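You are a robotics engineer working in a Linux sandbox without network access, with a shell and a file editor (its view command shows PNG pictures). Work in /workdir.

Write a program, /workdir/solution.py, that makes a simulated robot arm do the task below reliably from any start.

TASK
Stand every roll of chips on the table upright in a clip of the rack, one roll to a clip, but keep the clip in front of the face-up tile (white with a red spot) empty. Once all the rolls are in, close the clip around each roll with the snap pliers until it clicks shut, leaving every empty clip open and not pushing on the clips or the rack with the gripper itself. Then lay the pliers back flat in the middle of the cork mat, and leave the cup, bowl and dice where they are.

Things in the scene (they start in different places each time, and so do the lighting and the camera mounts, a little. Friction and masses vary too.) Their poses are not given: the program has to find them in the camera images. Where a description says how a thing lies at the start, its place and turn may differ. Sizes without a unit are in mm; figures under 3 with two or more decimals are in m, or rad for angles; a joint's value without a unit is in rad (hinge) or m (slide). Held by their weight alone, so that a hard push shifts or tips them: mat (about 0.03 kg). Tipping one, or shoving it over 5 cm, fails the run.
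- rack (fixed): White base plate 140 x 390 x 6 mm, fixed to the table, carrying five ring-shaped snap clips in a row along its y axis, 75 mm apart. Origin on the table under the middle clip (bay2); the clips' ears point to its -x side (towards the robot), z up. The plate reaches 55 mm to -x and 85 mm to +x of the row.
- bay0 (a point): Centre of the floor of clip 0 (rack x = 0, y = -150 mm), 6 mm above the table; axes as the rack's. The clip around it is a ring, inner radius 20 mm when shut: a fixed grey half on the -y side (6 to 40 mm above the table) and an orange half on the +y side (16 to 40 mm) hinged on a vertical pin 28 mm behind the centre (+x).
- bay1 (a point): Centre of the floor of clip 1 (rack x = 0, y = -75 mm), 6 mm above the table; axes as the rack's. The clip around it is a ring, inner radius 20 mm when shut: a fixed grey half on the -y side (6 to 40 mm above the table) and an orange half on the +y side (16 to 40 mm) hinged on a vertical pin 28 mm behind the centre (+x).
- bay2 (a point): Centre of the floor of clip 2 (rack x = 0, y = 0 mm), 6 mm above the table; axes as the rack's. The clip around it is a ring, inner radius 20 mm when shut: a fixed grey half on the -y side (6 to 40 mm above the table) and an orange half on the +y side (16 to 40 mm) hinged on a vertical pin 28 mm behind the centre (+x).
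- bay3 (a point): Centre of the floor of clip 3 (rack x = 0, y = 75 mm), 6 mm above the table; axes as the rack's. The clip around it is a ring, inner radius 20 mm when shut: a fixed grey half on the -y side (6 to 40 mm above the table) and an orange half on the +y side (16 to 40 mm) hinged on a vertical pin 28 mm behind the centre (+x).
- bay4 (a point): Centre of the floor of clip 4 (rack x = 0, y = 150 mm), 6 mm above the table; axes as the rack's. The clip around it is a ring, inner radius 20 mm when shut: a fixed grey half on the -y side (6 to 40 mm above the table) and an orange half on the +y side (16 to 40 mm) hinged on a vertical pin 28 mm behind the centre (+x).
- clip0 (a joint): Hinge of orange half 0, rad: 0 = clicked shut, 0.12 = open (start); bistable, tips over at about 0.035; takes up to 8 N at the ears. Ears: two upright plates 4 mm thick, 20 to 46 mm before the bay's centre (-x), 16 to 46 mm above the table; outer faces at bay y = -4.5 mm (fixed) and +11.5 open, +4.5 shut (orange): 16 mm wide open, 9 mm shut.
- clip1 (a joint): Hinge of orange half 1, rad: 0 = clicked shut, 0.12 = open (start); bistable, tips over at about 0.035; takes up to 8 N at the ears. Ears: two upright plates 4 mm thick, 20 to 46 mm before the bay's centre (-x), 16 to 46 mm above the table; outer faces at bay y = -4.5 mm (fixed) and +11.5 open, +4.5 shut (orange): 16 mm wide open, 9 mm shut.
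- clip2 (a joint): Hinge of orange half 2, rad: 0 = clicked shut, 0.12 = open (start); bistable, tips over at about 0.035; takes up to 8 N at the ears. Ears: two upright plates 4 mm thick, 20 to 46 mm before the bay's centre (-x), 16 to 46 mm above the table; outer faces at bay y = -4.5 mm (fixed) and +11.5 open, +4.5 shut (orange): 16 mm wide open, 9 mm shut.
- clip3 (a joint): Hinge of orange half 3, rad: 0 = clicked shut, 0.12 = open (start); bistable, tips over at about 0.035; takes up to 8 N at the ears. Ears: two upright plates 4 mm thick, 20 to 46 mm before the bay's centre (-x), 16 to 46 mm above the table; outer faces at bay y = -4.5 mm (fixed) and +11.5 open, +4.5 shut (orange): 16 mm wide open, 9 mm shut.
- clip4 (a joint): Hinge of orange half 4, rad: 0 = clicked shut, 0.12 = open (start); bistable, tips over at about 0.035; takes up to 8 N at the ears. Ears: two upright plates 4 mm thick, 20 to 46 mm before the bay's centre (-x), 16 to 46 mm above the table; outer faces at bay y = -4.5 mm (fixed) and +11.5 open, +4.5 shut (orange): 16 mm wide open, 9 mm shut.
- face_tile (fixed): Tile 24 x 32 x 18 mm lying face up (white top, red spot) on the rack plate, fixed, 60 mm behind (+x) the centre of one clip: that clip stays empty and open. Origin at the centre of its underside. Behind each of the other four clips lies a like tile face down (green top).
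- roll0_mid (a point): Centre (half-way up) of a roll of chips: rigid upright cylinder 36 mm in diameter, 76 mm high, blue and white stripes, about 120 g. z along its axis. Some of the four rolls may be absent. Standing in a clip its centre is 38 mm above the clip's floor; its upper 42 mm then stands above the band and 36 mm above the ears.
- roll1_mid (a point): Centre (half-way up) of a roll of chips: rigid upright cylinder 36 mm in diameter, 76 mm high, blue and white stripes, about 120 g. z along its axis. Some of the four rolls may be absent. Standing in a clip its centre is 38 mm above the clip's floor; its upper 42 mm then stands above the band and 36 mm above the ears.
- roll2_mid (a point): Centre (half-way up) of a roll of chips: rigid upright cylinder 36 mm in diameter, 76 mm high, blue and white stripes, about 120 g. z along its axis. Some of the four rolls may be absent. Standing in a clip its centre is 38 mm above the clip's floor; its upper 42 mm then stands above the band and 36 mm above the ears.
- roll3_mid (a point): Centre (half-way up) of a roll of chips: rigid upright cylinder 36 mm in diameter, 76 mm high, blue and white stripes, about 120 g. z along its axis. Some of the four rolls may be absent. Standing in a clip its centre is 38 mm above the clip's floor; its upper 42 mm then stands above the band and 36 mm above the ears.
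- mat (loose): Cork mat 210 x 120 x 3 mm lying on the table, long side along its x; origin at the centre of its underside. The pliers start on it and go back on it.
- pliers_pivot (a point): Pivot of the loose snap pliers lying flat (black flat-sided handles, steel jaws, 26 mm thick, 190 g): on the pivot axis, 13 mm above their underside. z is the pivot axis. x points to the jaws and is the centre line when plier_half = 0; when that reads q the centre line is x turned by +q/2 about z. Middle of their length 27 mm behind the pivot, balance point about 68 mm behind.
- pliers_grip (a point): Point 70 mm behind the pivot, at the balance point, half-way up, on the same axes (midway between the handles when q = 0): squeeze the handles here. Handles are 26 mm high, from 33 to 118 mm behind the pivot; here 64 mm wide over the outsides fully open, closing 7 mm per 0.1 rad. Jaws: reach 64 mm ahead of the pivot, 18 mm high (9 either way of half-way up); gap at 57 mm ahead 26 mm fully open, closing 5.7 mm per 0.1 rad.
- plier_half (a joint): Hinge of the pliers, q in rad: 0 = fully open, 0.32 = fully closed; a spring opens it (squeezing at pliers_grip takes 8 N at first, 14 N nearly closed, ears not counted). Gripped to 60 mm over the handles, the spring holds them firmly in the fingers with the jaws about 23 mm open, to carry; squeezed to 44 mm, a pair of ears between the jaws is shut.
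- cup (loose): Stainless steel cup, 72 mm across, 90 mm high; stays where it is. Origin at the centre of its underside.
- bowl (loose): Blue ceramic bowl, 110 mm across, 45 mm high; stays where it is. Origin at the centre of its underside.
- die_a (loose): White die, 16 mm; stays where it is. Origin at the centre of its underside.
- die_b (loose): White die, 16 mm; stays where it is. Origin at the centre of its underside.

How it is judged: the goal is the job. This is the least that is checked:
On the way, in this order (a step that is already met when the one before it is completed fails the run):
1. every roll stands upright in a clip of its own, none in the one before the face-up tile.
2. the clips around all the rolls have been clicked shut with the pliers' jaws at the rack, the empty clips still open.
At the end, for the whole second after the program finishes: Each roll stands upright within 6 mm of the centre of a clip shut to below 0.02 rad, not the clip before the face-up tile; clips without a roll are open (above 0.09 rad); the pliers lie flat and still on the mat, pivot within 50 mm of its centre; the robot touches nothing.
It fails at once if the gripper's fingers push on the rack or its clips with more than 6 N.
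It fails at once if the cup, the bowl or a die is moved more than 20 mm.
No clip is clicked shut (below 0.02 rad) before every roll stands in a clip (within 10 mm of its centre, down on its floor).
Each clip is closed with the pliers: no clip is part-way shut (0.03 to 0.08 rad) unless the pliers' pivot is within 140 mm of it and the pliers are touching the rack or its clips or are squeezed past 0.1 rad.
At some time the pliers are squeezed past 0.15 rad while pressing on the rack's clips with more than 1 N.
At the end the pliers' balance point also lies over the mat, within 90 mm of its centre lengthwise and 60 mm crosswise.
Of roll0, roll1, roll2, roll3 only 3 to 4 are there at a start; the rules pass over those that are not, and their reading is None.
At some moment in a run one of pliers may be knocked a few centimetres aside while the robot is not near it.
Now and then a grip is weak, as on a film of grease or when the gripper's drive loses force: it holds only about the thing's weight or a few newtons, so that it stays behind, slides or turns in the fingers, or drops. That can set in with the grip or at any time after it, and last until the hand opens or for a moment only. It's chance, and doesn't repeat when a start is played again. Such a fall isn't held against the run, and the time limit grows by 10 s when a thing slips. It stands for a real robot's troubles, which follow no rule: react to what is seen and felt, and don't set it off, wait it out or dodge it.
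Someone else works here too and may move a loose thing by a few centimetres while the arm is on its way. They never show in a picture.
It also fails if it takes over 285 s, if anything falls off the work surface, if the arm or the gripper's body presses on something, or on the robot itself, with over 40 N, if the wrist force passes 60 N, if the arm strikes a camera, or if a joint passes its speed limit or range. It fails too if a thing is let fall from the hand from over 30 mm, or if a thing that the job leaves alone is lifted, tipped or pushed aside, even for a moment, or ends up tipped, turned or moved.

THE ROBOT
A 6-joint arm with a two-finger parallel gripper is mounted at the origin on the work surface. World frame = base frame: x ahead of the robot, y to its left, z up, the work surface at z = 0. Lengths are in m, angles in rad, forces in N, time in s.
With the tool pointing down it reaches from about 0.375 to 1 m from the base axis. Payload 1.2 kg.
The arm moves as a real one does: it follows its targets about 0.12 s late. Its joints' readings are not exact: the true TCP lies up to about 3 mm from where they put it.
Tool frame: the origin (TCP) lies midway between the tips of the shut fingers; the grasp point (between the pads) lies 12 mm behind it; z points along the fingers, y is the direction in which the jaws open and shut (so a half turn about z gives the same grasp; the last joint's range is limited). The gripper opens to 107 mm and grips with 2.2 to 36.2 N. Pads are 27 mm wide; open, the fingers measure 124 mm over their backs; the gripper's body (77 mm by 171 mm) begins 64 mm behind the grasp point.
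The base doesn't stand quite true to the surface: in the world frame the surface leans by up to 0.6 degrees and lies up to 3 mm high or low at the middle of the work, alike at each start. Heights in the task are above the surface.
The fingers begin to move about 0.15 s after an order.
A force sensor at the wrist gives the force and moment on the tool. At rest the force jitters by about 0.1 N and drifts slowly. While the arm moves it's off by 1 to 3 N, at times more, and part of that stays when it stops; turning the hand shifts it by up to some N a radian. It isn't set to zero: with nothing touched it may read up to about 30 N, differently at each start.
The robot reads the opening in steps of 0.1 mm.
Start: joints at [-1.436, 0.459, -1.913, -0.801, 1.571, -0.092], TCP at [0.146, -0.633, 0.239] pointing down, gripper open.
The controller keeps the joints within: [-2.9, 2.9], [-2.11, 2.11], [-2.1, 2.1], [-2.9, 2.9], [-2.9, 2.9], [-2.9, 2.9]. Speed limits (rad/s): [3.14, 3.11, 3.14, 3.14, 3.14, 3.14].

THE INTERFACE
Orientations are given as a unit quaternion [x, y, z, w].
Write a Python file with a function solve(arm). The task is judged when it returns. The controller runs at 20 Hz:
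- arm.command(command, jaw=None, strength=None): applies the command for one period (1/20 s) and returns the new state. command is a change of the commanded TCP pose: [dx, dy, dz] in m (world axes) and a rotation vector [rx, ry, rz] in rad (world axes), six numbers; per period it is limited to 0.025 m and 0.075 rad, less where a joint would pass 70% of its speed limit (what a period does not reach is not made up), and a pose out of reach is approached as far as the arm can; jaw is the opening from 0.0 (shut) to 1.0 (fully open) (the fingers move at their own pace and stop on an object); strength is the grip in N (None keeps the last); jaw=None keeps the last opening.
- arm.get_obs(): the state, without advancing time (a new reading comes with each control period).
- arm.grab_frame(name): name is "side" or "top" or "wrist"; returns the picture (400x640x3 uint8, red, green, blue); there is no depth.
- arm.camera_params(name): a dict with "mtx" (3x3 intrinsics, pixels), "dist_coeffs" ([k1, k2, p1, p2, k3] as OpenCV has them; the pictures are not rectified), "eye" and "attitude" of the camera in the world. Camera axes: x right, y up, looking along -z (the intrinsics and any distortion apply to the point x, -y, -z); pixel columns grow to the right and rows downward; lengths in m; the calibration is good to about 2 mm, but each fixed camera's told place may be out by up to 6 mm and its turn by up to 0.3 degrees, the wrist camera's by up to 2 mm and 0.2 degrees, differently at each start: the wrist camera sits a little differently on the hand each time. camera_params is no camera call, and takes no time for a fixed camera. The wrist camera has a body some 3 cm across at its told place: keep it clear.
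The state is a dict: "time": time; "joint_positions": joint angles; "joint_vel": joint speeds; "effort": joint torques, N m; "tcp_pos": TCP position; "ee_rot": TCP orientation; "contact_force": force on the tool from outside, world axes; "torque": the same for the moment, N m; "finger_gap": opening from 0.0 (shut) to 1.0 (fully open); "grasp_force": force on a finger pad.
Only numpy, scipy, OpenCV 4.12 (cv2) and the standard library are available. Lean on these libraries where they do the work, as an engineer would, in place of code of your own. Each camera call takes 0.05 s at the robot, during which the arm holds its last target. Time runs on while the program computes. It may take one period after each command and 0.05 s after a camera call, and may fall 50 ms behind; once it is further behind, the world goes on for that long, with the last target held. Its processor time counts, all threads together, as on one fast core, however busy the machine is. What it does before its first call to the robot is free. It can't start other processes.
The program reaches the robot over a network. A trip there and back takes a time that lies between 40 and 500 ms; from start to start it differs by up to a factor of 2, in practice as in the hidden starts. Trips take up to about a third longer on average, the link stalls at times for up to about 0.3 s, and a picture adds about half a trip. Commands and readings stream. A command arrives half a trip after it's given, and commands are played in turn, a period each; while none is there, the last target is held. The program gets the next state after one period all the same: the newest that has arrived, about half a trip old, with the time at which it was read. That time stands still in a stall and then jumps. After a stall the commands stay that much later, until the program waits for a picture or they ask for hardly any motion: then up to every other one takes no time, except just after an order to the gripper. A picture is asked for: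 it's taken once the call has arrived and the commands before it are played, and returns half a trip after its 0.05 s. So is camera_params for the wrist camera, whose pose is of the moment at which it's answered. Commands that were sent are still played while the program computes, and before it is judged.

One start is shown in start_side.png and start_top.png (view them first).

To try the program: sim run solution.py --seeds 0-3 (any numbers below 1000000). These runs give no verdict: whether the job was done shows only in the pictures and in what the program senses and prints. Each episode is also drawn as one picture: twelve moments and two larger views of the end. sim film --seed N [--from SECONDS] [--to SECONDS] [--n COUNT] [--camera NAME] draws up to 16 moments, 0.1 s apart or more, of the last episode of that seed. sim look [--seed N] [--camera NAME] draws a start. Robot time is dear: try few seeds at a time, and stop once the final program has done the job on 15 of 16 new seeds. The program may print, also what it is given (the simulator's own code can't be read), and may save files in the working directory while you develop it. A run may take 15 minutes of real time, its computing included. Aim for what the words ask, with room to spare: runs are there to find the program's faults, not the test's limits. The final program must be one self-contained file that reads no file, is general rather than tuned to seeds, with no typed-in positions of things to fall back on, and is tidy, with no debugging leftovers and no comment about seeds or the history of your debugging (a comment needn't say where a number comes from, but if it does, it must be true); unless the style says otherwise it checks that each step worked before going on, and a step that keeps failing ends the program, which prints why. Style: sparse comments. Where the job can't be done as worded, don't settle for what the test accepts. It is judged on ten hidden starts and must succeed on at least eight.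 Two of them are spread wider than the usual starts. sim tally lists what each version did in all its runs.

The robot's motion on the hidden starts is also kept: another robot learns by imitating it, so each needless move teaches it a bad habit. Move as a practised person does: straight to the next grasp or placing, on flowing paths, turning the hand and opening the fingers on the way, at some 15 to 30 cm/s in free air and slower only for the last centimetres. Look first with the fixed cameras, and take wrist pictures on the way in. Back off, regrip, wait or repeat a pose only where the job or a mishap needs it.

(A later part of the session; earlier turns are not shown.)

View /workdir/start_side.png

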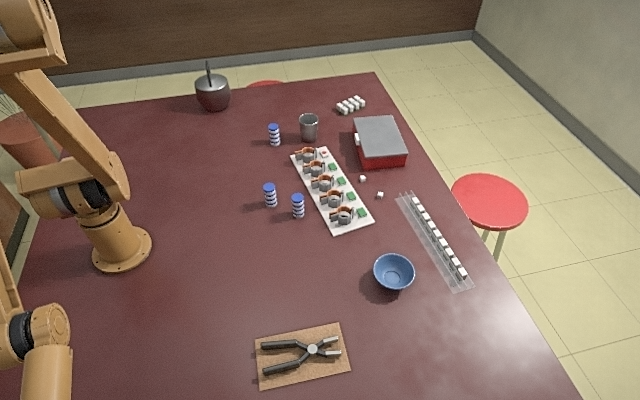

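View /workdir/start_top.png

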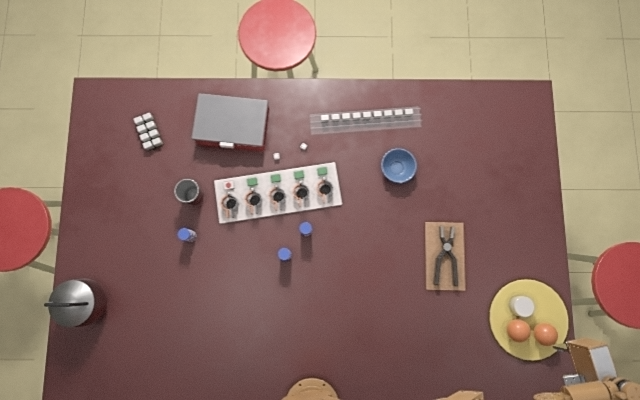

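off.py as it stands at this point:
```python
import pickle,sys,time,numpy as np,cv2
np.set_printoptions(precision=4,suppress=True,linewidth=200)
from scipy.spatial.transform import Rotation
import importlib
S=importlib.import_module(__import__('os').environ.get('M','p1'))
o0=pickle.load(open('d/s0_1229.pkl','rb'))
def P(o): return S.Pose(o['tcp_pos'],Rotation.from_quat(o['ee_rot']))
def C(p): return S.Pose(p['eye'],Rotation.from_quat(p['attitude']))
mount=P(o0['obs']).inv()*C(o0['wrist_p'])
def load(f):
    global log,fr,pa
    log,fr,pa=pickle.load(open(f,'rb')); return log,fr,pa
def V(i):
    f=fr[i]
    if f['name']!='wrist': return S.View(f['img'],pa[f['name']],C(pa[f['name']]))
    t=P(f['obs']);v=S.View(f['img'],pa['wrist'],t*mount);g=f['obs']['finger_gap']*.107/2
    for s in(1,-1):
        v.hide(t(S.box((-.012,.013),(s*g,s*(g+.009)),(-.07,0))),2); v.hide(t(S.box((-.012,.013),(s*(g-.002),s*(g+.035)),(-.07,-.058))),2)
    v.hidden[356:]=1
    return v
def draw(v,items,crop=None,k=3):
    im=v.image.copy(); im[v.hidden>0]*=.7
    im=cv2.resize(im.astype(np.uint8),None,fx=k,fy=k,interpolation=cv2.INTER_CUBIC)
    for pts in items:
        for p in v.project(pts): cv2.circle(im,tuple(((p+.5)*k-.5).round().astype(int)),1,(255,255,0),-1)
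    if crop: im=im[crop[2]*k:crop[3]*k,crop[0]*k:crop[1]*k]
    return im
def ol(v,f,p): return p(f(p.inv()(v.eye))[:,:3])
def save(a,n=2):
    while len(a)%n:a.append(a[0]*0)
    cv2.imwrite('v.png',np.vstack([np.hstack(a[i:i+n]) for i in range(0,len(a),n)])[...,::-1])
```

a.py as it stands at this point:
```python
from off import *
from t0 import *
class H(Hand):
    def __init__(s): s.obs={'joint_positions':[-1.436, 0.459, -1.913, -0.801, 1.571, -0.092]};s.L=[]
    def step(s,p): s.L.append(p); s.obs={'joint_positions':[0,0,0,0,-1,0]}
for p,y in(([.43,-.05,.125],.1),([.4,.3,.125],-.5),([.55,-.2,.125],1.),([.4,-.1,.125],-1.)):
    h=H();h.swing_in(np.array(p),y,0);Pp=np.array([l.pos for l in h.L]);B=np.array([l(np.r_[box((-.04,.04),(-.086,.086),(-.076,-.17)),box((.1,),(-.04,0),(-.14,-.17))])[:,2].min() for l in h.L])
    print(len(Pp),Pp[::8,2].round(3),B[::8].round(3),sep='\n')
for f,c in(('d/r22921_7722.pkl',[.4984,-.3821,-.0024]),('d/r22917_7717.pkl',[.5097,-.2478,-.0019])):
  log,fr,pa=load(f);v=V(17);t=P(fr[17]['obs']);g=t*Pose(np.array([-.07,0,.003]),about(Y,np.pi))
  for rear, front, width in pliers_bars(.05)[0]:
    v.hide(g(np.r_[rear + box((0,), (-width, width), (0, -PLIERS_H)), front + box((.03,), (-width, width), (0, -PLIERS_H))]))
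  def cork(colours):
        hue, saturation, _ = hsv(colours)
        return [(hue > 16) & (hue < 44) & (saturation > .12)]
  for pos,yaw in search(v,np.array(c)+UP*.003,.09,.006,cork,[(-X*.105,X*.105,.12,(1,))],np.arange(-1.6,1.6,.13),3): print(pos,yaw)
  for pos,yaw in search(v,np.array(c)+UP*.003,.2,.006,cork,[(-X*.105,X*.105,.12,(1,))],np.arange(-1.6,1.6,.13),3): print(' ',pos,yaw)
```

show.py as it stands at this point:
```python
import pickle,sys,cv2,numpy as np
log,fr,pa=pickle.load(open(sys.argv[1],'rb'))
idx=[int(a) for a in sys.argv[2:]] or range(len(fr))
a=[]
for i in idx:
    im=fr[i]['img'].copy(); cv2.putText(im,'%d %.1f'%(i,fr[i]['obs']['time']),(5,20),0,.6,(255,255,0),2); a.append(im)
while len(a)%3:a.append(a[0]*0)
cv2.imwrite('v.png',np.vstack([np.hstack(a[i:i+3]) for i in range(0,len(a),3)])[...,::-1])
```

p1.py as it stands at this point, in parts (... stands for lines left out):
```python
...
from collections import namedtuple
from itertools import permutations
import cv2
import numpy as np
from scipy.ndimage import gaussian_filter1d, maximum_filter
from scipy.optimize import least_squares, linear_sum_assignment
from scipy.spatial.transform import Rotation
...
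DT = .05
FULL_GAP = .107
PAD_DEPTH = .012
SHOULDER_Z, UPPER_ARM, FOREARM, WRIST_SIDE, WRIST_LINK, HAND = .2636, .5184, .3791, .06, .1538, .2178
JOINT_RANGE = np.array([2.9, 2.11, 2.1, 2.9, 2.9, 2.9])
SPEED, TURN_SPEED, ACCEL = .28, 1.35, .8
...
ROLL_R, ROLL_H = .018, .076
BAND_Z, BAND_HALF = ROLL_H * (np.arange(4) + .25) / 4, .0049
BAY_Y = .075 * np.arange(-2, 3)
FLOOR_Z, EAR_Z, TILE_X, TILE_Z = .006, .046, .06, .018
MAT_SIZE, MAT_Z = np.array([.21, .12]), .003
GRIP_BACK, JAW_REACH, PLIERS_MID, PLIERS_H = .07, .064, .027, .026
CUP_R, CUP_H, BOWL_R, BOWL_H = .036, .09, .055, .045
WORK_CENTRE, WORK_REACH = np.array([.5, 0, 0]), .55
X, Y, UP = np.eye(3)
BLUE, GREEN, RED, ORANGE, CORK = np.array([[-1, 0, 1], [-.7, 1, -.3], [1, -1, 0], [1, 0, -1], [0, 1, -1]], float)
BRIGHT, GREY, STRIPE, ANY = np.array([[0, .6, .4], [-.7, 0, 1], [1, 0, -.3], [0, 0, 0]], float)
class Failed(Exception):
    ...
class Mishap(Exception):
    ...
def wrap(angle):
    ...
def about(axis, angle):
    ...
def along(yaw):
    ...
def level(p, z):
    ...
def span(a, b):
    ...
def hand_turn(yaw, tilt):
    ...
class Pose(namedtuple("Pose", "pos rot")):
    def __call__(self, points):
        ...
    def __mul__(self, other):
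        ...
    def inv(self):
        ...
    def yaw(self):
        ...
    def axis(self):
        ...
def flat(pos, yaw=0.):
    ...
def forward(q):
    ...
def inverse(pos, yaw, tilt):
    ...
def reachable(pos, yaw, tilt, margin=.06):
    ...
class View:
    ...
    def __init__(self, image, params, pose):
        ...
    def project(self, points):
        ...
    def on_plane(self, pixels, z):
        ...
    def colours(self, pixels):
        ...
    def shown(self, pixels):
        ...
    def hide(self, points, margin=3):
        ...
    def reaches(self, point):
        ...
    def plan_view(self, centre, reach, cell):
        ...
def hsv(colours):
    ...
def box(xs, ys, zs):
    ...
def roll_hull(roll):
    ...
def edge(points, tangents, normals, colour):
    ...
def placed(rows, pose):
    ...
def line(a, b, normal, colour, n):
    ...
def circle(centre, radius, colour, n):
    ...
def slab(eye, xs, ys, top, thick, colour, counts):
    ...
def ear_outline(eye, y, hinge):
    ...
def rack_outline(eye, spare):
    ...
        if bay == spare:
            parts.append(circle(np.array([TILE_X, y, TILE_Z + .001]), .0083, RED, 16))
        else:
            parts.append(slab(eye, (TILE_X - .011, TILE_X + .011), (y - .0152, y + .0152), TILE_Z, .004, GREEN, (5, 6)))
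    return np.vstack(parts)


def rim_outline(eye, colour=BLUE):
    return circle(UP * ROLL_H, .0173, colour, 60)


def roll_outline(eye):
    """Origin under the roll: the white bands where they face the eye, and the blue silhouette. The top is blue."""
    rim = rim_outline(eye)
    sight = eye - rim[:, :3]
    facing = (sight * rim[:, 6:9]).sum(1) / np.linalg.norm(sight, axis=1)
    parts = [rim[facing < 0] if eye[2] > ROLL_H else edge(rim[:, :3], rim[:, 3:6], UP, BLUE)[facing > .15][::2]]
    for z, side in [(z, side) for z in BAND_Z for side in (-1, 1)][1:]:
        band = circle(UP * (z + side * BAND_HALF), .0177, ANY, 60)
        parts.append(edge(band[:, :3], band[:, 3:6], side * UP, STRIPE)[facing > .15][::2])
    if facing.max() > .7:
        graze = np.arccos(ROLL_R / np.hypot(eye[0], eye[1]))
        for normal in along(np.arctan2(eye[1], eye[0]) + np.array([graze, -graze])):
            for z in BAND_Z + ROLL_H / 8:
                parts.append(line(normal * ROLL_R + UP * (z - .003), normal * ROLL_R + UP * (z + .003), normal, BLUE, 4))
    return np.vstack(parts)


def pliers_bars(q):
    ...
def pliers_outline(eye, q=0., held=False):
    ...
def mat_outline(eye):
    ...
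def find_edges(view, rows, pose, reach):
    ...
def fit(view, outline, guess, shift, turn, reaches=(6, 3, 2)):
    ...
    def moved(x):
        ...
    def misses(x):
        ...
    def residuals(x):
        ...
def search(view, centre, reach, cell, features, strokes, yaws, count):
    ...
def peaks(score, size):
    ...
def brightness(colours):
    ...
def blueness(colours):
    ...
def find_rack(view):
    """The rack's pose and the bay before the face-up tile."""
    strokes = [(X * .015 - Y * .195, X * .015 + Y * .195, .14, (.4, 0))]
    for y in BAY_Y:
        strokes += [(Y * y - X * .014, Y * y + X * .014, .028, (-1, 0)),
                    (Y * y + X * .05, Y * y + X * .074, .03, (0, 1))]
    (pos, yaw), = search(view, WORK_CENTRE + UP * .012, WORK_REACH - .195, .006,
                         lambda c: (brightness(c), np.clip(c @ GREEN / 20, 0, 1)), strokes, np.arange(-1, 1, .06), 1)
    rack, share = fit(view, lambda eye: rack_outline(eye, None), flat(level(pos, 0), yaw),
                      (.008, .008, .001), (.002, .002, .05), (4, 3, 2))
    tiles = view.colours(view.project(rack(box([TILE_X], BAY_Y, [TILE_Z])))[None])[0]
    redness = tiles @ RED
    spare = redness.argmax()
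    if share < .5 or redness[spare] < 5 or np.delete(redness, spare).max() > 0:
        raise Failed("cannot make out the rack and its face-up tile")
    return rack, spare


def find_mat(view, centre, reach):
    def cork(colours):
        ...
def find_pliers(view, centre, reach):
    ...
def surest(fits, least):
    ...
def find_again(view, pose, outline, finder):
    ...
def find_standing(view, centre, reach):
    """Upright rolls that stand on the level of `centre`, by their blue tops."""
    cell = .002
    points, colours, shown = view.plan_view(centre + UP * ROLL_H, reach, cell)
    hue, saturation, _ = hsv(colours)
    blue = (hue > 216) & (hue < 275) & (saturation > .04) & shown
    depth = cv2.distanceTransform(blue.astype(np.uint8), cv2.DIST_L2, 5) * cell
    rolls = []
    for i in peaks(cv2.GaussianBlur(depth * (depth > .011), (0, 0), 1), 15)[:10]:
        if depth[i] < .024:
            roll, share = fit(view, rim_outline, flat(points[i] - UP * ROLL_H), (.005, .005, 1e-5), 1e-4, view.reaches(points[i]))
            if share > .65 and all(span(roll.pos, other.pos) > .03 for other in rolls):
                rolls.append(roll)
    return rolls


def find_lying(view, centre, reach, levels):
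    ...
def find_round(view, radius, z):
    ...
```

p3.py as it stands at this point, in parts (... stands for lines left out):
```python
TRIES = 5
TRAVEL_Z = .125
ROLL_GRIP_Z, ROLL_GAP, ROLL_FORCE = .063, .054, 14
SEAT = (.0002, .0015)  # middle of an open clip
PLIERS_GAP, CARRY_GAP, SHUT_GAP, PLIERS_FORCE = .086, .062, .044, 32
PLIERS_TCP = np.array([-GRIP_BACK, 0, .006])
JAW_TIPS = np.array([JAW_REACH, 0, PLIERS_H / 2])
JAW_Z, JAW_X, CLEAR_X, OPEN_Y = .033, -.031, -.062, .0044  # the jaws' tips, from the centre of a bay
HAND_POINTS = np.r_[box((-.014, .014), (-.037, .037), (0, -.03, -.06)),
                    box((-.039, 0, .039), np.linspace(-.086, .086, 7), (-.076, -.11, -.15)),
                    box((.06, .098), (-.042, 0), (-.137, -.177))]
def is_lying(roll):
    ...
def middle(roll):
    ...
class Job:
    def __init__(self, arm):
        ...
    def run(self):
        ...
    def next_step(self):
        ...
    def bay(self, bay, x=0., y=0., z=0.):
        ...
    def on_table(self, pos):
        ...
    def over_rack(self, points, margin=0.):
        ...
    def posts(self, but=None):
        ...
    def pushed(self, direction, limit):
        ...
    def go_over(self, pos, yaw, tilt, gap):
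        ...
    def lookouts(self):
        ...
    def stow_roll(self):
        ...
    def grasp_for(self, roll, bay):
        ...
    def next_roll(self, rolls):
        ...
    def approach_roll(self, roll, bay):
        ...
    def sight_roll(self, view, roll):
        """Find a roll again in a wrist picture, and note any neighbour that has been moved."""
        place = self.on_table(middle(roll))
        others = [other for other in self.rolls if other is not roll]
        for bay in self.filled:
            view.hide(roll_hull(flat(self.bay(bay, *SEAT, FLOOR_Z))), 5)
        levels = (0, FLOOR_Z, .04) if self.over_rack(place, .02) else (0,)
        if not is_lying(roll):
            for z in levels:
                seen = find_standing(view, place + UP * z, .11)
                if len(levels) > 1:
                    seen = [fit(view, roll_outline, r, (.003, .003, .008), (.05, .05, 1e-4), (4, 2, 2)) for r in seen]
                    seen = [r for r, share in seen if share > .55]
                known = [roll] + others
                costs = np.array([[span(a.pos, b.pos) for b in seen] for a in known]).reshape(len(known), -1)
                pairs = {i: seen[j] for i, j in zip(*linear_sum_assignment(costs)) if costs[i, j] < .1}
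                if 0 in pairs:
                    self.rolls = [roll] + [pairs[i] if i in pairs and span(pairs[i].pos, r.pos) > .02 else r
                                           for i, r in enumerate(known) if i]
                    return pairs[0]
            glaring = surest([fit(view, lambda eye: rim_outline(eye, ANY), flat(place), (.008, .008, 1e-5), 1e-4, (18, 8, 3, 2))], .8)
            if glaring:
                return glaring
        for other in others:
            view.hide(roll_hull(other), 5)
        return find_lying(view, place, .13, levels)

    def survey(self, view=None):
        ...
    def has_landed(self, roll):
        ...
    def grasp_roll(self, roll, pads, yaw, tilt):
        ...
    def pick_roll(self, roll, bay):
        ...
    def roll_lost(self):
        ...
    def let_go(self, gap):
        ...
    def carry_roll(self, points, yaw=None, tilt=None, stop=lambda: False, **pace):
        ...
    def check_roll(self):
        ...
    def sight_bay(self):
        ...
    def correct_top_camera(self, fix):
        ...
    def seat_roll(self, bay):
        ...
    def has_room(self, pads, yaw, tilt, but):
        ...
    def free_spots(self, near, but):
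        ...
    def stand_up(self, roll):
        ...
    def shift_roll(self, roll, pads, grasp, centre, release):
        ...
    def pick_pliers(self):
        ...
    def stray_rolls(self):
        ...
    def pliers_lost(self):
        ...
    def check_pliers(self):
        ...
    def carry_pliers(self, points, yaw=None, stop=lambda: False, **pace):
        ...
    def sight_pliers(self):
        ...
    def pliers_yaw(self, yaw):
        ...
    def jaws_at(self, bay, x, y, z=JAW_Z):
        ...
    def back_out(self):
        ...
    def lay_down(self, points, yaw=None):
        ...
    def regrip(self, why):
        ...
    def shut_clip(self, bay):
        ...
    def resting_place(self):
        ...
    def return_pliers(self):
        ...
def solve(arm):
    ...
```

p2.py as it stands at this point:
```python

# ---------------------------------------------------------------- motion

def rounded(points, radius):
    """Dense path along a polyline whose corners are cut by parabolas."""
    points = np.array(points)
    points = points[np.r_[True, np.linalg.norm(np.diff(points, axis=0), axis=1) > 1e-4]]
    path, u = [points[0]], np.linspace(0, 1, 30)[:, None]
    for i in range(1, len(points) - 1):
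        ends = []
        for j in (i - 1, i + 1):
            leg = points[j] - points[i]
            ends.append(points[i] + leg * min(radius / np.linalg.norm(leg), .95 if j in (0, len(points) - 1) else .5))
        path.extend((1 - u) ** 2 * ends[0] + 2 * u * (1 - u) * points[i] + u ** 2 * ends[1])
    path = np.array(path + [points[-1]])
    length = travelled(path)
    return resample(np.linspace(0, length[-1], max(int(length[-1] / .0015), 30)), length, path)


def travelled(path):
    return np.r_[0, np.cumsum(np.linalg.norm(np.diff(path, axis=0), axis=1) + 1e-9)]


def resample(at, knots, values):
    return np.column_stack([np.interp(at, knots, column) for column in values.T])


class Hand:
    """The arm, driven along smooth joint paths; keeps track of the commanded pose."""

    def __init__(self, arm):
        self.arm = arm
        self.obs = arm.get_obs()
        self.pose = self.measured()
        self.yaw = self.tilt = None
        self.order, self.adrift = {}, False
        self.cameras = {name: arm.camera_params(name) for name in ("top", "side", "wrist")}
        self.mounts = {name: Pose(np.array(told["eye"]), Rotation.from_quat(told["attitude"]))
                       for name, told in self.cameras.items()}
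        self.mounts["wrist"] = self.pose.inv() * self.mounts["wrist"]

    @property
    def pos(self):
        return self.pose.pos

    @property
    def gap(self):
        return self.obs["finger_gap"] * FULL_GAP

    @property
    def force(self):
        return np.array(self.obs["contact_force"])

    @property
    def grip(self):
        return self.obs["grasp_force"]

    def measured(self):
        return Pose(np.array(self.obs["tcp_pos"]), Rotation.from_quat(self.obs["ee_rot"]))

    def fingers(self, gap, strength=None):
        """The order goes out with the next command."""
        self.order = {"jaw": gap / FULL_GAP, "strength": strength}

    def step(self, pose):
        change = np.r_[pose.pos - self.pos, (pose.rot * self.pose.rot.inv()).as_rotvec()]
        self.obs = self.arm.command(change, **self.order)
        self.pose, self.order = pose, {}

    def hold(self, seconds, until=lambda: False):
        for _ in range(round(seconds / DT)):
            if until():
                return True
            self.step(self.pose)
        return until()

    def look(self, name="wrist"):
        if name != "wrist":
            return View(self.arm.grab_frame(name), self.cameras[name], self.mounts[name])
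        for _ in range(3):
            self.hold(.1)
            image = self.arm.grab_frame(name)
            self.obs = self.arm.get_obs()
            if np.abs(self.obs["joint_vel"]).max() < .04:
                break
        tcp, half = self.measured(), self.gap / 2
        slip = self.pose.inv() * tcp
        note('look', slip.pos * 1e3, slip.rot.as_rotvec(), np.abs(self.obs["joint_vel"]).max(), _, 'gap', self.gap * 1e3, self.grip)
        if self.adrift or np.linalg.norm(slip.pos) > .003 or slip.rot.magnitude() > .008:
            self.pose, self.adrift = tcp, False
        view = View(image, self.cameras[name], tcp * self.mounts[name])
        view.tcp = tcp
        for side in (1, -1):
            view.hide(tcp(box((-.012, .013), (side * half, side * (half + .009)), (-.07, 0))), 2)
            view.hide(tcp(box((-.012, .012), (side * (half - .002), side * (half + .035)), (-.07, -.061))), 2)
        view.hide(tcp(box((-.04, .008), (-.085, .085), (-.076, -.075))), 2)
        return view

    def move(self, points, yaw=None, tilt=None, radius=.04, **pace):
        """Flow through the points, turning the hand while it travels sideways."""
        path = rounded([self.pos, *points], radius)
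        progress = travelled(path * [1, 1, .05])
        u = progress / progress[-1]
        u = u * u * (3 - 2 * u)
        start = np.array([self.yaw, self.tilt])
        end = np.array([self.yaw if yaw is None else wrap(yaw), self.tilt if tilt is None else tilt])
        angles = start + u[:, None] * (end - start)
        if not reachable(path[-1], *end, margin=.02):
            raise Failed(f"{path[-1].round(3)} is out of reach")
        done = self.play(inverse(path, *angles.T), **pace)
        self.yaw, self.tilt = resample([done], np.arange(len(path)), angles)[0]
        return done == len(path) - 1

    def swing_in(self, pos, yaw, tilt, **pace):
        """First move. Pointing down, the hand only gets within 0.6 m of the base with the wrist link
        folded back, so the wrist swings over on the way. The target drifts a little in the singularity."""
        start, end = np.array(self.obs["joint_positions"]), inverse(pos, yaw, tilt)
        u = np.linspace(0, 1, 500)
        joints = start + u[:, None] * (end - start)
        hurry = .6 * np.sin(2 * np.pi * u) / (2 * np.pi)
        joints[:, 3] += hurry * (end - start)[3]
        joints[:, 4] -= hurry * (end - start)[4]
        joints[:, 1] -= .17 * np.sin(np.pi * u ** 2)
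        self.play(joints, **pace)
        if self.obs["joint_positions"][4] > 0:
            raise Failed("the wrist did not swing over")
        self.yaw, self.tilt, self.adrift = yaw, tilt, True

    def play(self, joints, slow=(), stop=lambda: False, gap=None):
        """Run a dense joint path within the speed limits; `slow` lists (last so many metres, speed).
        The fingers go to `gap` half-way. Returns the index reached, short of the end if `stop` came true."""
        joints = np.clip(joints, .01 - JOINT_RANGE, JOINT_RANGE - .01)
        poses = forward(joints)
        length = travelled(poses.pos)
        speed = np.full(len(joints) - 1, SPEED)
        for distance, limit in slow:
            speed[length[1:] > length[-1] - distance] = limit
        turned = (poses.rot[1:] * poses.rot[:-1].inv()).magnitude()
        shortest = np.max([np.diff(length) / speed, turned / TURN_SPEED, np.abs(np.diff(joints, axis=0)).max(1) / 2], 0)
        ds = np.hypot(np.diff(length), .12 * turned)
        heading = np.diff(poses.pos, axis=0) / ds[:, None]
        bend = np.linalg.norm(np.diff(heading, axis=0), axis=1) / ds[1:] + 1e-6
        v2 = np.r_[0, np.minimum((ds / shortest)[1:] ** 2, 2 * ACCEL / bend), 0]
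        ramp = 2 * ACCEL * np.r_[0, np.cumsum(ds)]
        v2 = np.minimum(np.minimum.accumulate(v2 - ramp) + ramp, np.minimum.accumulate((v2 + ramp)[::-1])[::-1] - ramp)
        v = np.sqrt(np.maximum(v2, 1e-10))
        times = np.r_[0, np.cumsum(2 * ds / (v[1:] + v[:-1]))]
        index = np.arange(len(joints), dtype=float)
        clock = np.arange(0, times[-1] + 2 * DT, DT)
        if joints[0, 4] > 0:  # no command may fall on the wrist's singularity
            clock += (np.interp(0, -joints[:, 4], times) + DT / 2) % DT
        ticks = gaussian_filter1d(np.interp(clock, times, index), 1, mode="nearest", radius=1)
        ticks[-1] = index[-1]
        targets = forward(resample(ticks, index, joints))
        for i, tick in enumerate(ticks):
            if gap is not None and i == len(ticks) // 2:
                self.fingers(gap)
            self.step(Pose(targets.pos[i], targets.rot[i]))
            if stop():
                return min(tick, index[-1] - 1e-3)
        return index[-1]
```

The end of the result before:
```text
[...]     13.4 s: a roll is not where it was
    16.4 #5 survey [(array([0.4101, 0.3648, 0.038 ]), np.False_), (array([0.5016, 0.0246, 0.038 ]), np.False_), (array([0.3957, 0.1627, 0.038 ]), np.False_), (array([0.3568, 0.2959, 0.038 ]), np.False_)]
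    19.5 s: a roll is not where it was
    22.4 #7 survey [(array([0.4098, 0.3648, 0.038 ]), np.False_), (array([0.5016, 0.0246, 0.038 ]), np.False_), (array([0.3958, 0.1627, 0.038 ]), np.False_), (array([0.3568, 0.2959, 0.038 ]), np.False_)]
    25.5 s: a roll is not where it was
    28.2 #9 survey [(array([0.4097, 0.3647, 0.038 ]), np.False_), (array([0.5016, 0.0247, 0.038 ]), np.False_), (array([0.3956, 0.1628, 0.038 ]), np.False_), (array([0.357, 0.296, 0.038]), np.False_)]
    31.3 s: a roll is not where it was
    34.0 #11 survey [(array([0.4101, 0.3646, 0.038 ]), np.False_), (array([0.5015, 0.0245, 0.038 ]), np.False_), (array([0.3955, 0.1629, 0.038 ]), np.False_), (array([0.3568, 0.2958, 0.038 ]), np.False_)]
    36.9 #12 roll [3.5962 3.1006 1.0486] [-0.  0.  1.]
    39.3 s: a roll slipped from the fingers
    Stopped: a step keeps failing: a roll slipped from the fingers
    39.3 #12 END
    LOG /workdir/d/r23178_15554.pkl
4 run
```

```bash
cd /workdir; cat > a.py <<'E'
from off import *
from p1 import *
ims=[]
for f,ii in(('d/r23184_15549.pkl',(4,6,8)),('d/r23178_15554.pkl',(2,6,12))):
  log,fr,pa=load(f)
  for i in ii:
    v=V(i);t=P(fr[i]['obs']);c=level(t.pos,0);px=v.project(c+UP*.076).astype(int);col=v.image[px[1],px[0]];print(col,hsv(col[None,None]))
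    print([r.pos for r in find_standing(v,c,.11)],fit(v,rim_outline,flat(c),(.005,.005,1e-5),1e-4,(10,5,2))[1],fit(v,lambda e:rim_outline(e,ANY),flat(c),(.008,.008,1e-5),1e-4,(18,8,3,2))[1])
    ims.append(fr[i]['img'])
save(ims,3)
log,fr,pa=load('d/r23178_15554.pkl')
for l in log[fr[12]['i']+18:fr[12]['i']+52:2]: o=l[3];print(round(o['time'],2),l[1],o['tcp_pos'],round(o['finger_gap']*107,1),round(o['grasp_force'],1),o['contact_force'])
E
python3 a.py; cp v.png v1.png; python3 show.py d/r23178_15554.pkl 13 14 15
```

View /workdir/v1.png

View /workdir/v.png

```text
[116.0548 142.7482 225.0009] (array([[225.2991]], dtype=float32), array([[0.4842]], dtype=float32), array([[225.0009]], dtype=float32))
[array([0.4513, 0.0878, 0.    ])] 0.9333333333333333 0.65
[115.3091 142.3377 225.6973] (array([[225.3089]], dtype=float32), array([[0.4891]], dtype=float32), array([[225.6973]], dtype=float32))
[array([0.4522, 0.0879, 0.    ])] 0.9166666666666666 0.6166666666666667
[116.8429 124.0918 183.12  ] (array([[233.4377]], dtype=float32), array([[0.3619]], dtype=float32), array([[183.12]], dtype=float32))
[array([0.452, 0.088, 0.   ])] 0.35 0.31666666666666665
[104.8421 129.9558 214.1781] (array([[226.2184]], dtype=float32), array([[0.5105]], dtype=float32), array([[214.1781]], dtype=float32))
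[] 0.5833333333333334 0.5333333333333333
[225.0384 211.2425 226.9756] (array([[292.6121]], dtype=float32), array([[0.0693]], dtype=float32), array([[226.9756]], dtype=float32))
[] 0.38333333333333336 0.36666666666666664
[162.6642 104.5244 101.9148] (array([[2.5774]], dtype=float32), array([[0.3735]], dtype=float32), array([[162.6642]], dtype=float32))
[] 0.0 0.1
38.08 None [0.3951 0.1661 0.0971] 54.0 0.0 [-8.7008 16.7739  3.117 ]
38.17 None [0.3983 0.1654 0.0779] 54.0 0.0 [-8.7734 16.8624  2.6775]
38.27 None [0.3991 0.1655 0.066 ] 54.0 0.0 [-6.3189 16.6698  2.4683]
38.38 0.0 [0.3996 0.1657 0.0587] 54.0 0.0 [-7.8906 16.6071  2.6802]
38.48 None [0.3997 0.1658 0.0539] 54.0 0.0 [-8.0094 17.0035  2.5345]
38.58 None [0.3996 0.1659 0.0523] 54.0 0.0 [-8.039  16.7046  2.5892]
38.67 None [0.3996 0.166  0.0522] 45.5 0.0 [-7.7437 16.7905  2.6052]
38.77 None [0.3996 0.1661 0.0522] 35.8 14.0 [-7.6637 16.3039  3.5827]
38.88 None [0.3996 0.1661 0.0521] 35.8 14.0 [-7.8658 16.4251  3.3813]
38.98 None [0.3995 0.166  0.0521] 35.9 8.3 [-7.7204 16.0936  3.4034]
39.08 None [0.3994 0.166  0.0523] 35.9 8.1 [-7.9413 17.2728  1.5857]
39.17 None [0.3984 0.1658 0.0572] 35.9 8.0 [-8.3333 17.0811  1.4333]
39.27 None [0.3982 0.1657 0.0704] 35.6 8.0 [-8.4891 17.5593  0.7763]
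39.38 0.5046728971962617 [0.3999 0.1662 0.091 ] 9.7 0.0 [-8.614  17.1538  3.2075]
39.48 None [0.4076 0.1671 0.1122] 1.1 0.0 [-6.6361 17.4298  4.5043]
39.58 None [0.4175 0.1678 0.1243] 0.5 0.0 [-6.0917 16.7468  3.2653]
39.67 None [0.4187 0.1674 0.1279] 9.0 0.0 [-7.8588 16.4214  1.2762]
```

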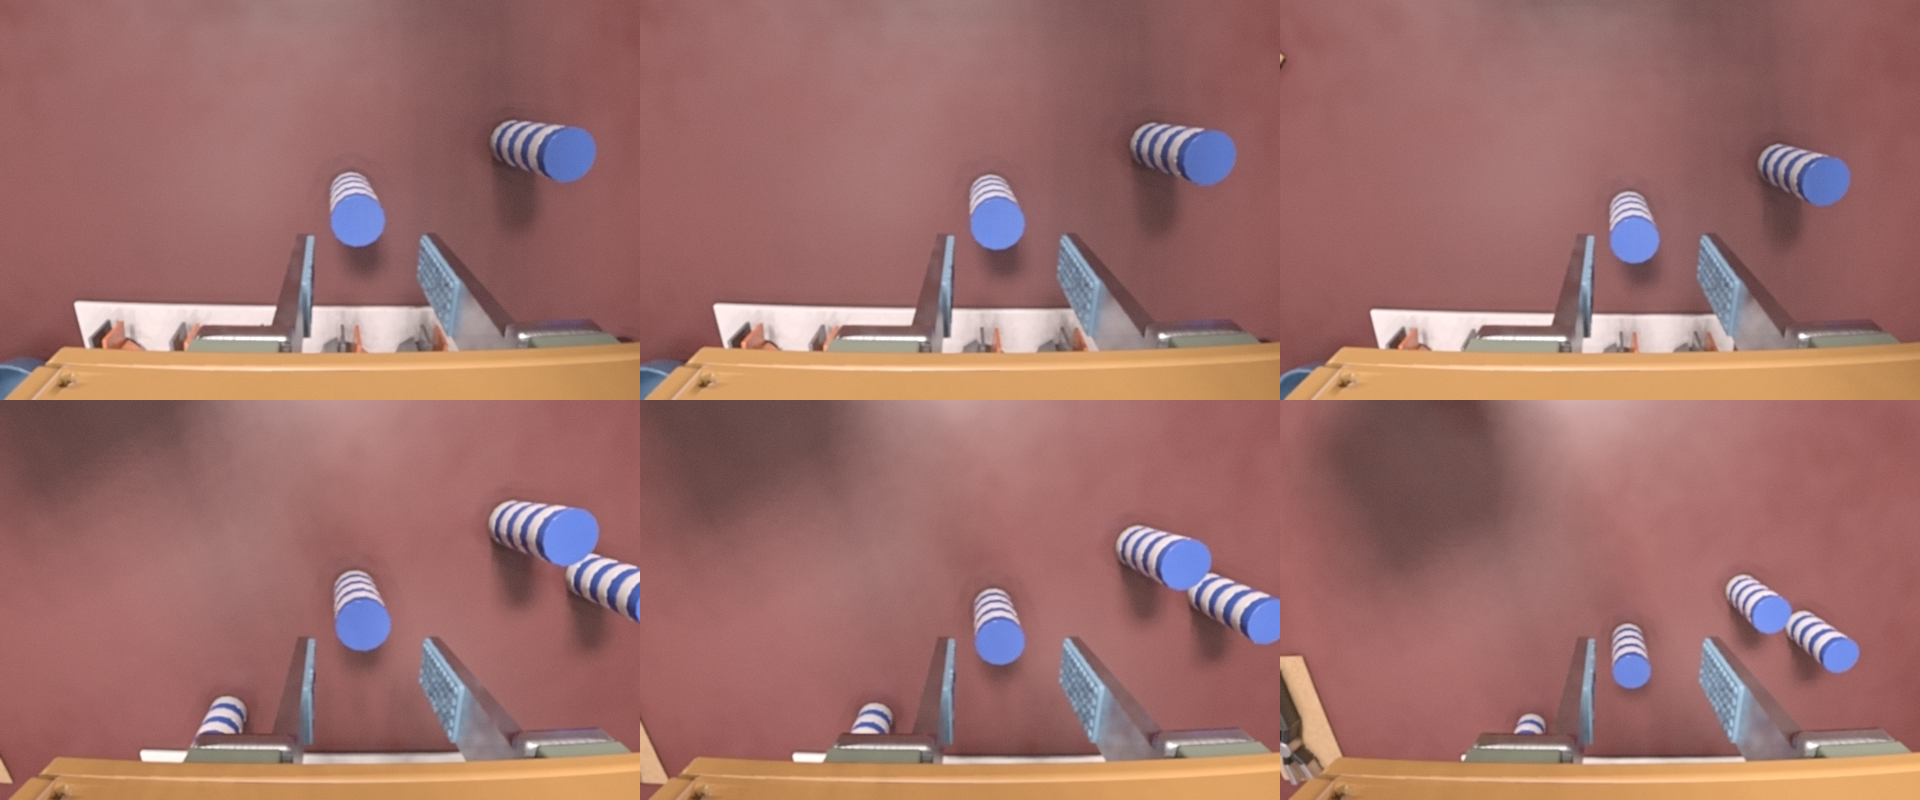

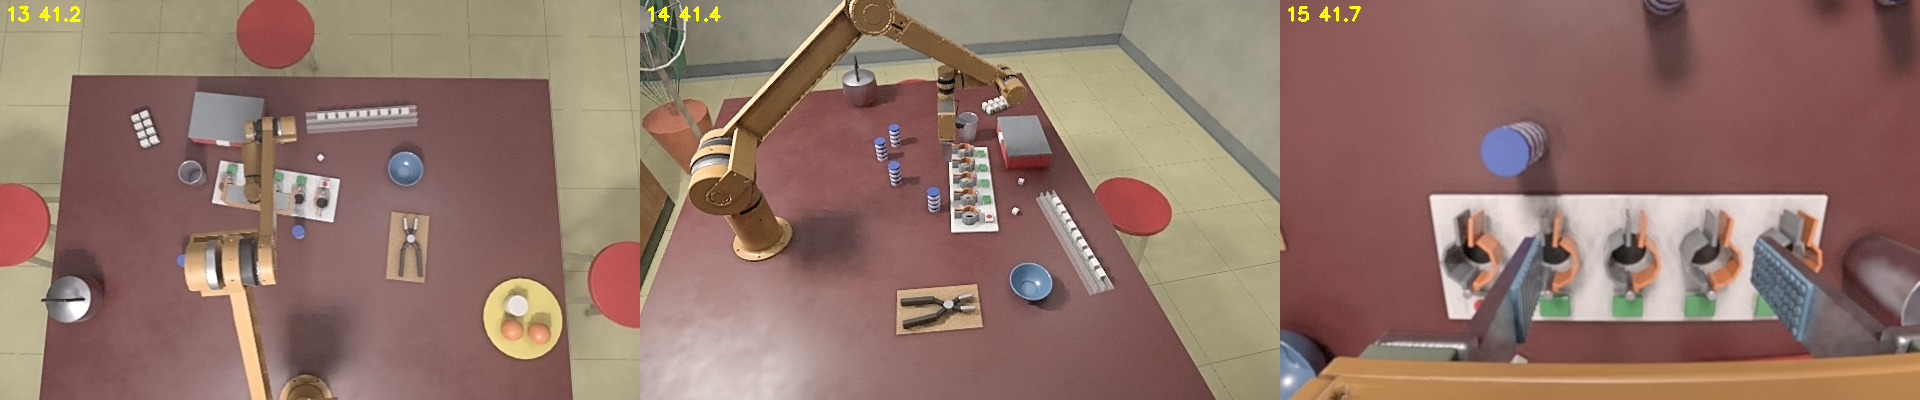

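```bash
cd /workdir; python3 - <<'E'
def rep(s,a,b):
    assert a in s,a
    return s.replace(a,b)
s=open('p1.py').read()
a=s.index('def rim_outline');b=s.index('    for z, side in [(z')
s=s[:a]+'''def roll_rim(eye):
    """Rim of a roll's rounded top, and how squarely the wall below each point faces the eye. Origin under the roll."""
    rim = circle(UP * ROLL_H, .0178, BLUE, 60)
    sight = eye - rim[:, :3]
    facing = (sight * rim[:, 6:9]).sum(1) / np.linalg.norm(sight, axis=1)
    rim[:, :3] += rim[:, 6:9] * .001 * np.minimum(facing, 0)[:, None]
    return rim, facing


def cap_outline(eye, colour=BLUE):
    """A standing roll's blue top together with the blue stripe under it."""
    rim, facing = roll_rim(eye)
    rim[facing > 0, 2] = BAND_Z[-1] + BAND_HALF
    rim[:, 9:] = colour
    return rim


def roll_outline(eye):
    """The white stripes where they face the eye, and the blue silhouette."""
    rim, facing = roll_rim(eye)
    parts = [rim[facing < 0] if eye[2] > ROLL_H else edge(rim[:, :3], rim[:, 3:6], UP, BLUE)[facing > .15][::2]]
'''+s[b:]
s=rep(s,"fit(view, rim_outline, flat(points[i] - UP * ROLL_H), (.005, .005, 1e-5)","fit(view, cap_outline, flat(points[i] - UP * ROLL_H), (.005, .005, .001)")
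s=rep(s,"if share > .65 and all","if share > .6 and all")
s=rep(s,"    return rack, spare","    return flat(level(rack.pos, 0), rack.yaw), spare")
open('p1.py','w').write(s)
s=open('p3.py').read()
s=rep(s,"rim_outline(eye, ANY), flat(place), (.008, .008, 1e-5), 1e-4, (18, 8, 3, 2))], .8)","cap_outline(eye, ANY), flat(place), (.008, .008, .001), 1e-4, (18, 8, 3, 2))], .7)")
open('p3.py','w').write(s)
s=open('p2.py').read()
s=rep(s,"box((-.04, .008)","box((-.04, .011)")
open('p2.py','w').write(s)
E
cat > a.py <<'E'
from off import *
from p1 import *
import glob
for f in sorted(glob.glob('d/r229*.pkl')+glob.glob('d/r23*.pkl')):
  log,fr,pa=load(f);print(f)
  for i in range(len(fr)-3):
    o=fr[i]['obs']
    if fr[i]['name']=='wrist' and abs(o['finger_gap']*107-54)<1:
      v=V(i);t=P(o);c=level(t.pos,-.001);rs=find_standing(v,c,.11)
      if not rs: print(i,'NONE');continue
      r=min(rs,key=lambda r:span(r.pos,c));s=fit(v,cap_outline,r,.001,1e-4,(2,))[1];g,s2=fit(v,lambda e:cap_outline(e,ANY),flat(c),(.008,.008,.001),1e-4,(18,8,3,2))
      out=[i,len(rs),round(s,2),r.pos[2].round(4),'any',round(s2,2),((g.pos-r.pos)*1e3).round(1)]
      if abs(fr[i+1]['obs']['finger_gap']*107-36)<1:
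        tg=P([l[3] for l in log[fr[i]['i']:] if l[3]['grasp_force']>5][0]);g=P(fr[i+1]['obs'])*tg.inv()*r
        h,s3=fit(V(i+1),roll_outline,g,.002,(.006,.006,1e-4),(4,2,2));out+=[round(s3,2),((h.pos-g.pos)*1e3).round(1),h.axis[:2]]
      print(*out)
for f in sorted(glob.glob('d/s*.pkl')):
    d=pickle.load(open(f,'rb'));v=View(d['top'],d['top_p'],C(d['top_p']));w=View(d['side'],d['side_p'],C(d['side_p']))
    print([[round(float(fit(x,cap_outline,r,.001,1e-4,(2,))[1]),2) for r in find_standing(x,WORK_CENTRE,WORK_REACH)] for x in (v,w)])
E
python3 a.py
```

```text
d/r22917_7717.pkl
2 1 1.0 -0.0035 any 0.92 [-1.1 -0.3  1.9] 0.99 [-0.9 -0.1  1.6] [-0.0023 -0.0011]
4 1 1.0 -0.0041 any 0.92 [-1.3 -0.3  2. ] 0.97 [-0.8 -0.2  2.3] [-0.  0.]
6 1 1.0 -0.004 any 0.93 [-1.2 -0.3  1.9] 0.98 [-1.1  0.   2.5] [ 0.0009 -0.0019]
8 1 0.97 -0.0034 any 0.92 [-1.1 -0.3  1.6] 0.98 [-1.8 -0.2  3.4] [0.0018 0.    ]
d/r22921_7722.pkl
2 1 1.0 -0.0039 any 0.82 [ 1.   0.3 -0.4] 0.95 [-2.  -0.5  4.1] [-0.001  -0.0032]
4 1 1.0 -0.002 any 0.68 [ 0.7 -0.  -1.6] 0.92 [-3.9  0.1  4.5] [ 0.004  -0.0025]
6 2 1.0 -0.0036 any 0.27 [ 22.  -28.3   3. ] 0.95 [-1.  -0.6  3.2] [0.0009 0.0013]
8 1 1.0 -0.0037 any 0.77 [1.  0.2 0.8] 0.95 [-1.1  0.   3. ] [-0.004   0.0004]
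d/r23178_15554.pkl
2 1 1.0 -0.0012 any 0.98 [-0.7 -0.1  0.9]
4 1 1.0 -0.0013 any 0.97 [-0.7 -0.   0.8]
6 1 1.0 -0.0014 any 0.33 [-21.9  -1.3  -0.1]
8 1 1.0 -0.0017 any 0.22 [-52.    2.7   0.6]
10 1 1.0 -0.0018 any 0.1 [-66.3   5.8   0.8]
12 1 1.0 -0.0018 any 0.1 [-68.5   7.1   0.9]
d/r23184_15549.pkl
2 1 1.0 -0.0041 any 0.93 [-0.6 -0.1  0.4] 0.99 [-0.3 -0.2  0.3] [-0.0009 -0.0043]
4 1 1.0 -0.0033 any 0.97 [-0.6 -0.2  0.7]
6 1 1.0 -0.0031 any 0.97 [-0.5 -0.2  0.6]
8 1 1.0 -0.0032 any 0.27 [-17.1  -3.5   2. ] 1.0 [-1.6  0.3  1.1] [-0.0018 -0.0037]
10 1 1.0 -0.0038 any 0.93 [-0.6 -0.3  0.5] 0.97 [-0.9  0.1  1.9] [ 0.0021 -0.0032]
d/r23185_15556.pkl
2 1 1.0 -0.004 any 0.97 [-0.8 -0.1  1.3] 0.97 [-0.1 -0.1  0.5] [-0.0001 -0.0004]
4 1 1.0 -0.0044 any 0.87 [-1.  -0.2  1.6] 0.95 [-0.1 -0.   1.2] [-0.0025 -0.0052]
6 1 1.0 -0.0043 any 0.97 [-1.1 -0.1  1.5] 0.98 [-0.5 -0.   1.7] [ 0.0034 -0.0052]
8 1 1.0 -0.0045 any 0.93 [-1.4 -0.3  1.5] 0.98 [-1.4 -0.2  2.6] [ 0.0015 -0.009 ]
d/r23186_15548.pkl
2 1 1.0 -0.0043 any 0.95 [-1.4 -0.6  1.8] 0.96 [-1.5 -0.5  1.5] [-0.0009 -0.0038]
4 2 1.0 -0.0036 any 0.97 [-1.1 -0.8  2.2] 0.99 [-0.7 -0.5  2.4] [-0.0006 -0.0084]
6 1 1.0 -0.0038 any 0.93 [-0.9 -0.6  1.3] 0.97 [-0.6 -0.4  2.8] [-0.0029 -0.0052]
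8 1 1.0 -0.0028 any 0.97 [-1.  -0.5  1.1] 0.96 [-2.1 -1.3  3.9] [-0.0002 -0.0016]
[[1.0, 1.0, 1.0, 1.0], [1.0, 1.0, 1.0, 1.0]]
[[1.0, 1.0, 1.0], [1.0, 0.98, 0.93]]
[[1.0, 1.0, 1.0, 1.0], [0.98, 0.98, 0.93, 0.95]]
[[1.0, 1.0, 1.0, 1.0], [1.0, 1.0, 1.0, 1.0]]
[[1.0, 1.0, 1.0], [1.0, 0.98, 0.98]]
[[1.0, 1.0, 1.0, 1.0], [1.0, 1.0, 0.92, 1.0]]
[[1.0, 1.0, 1.0, 1.0], [0.98, 0.93, 0.97, 1.0]]
[[1.0, 1.0, 1.0, 1.0], [0.78, 1.0, 0.97, 1.0]]
[[1.0, 1.0, 1.0, 1.0], [1.0, 1.0, 1.0, 0.98]]
[[1.0, 1.0, 1.0], [1.0, 1.0, 1.0]]
[[1.0, 1.0, 1.0], [1.0, 1.0, 1.0]]
[[1.0, 1.0, 1.0, 1.0], [1.0, 1.0, 1.0]]
```

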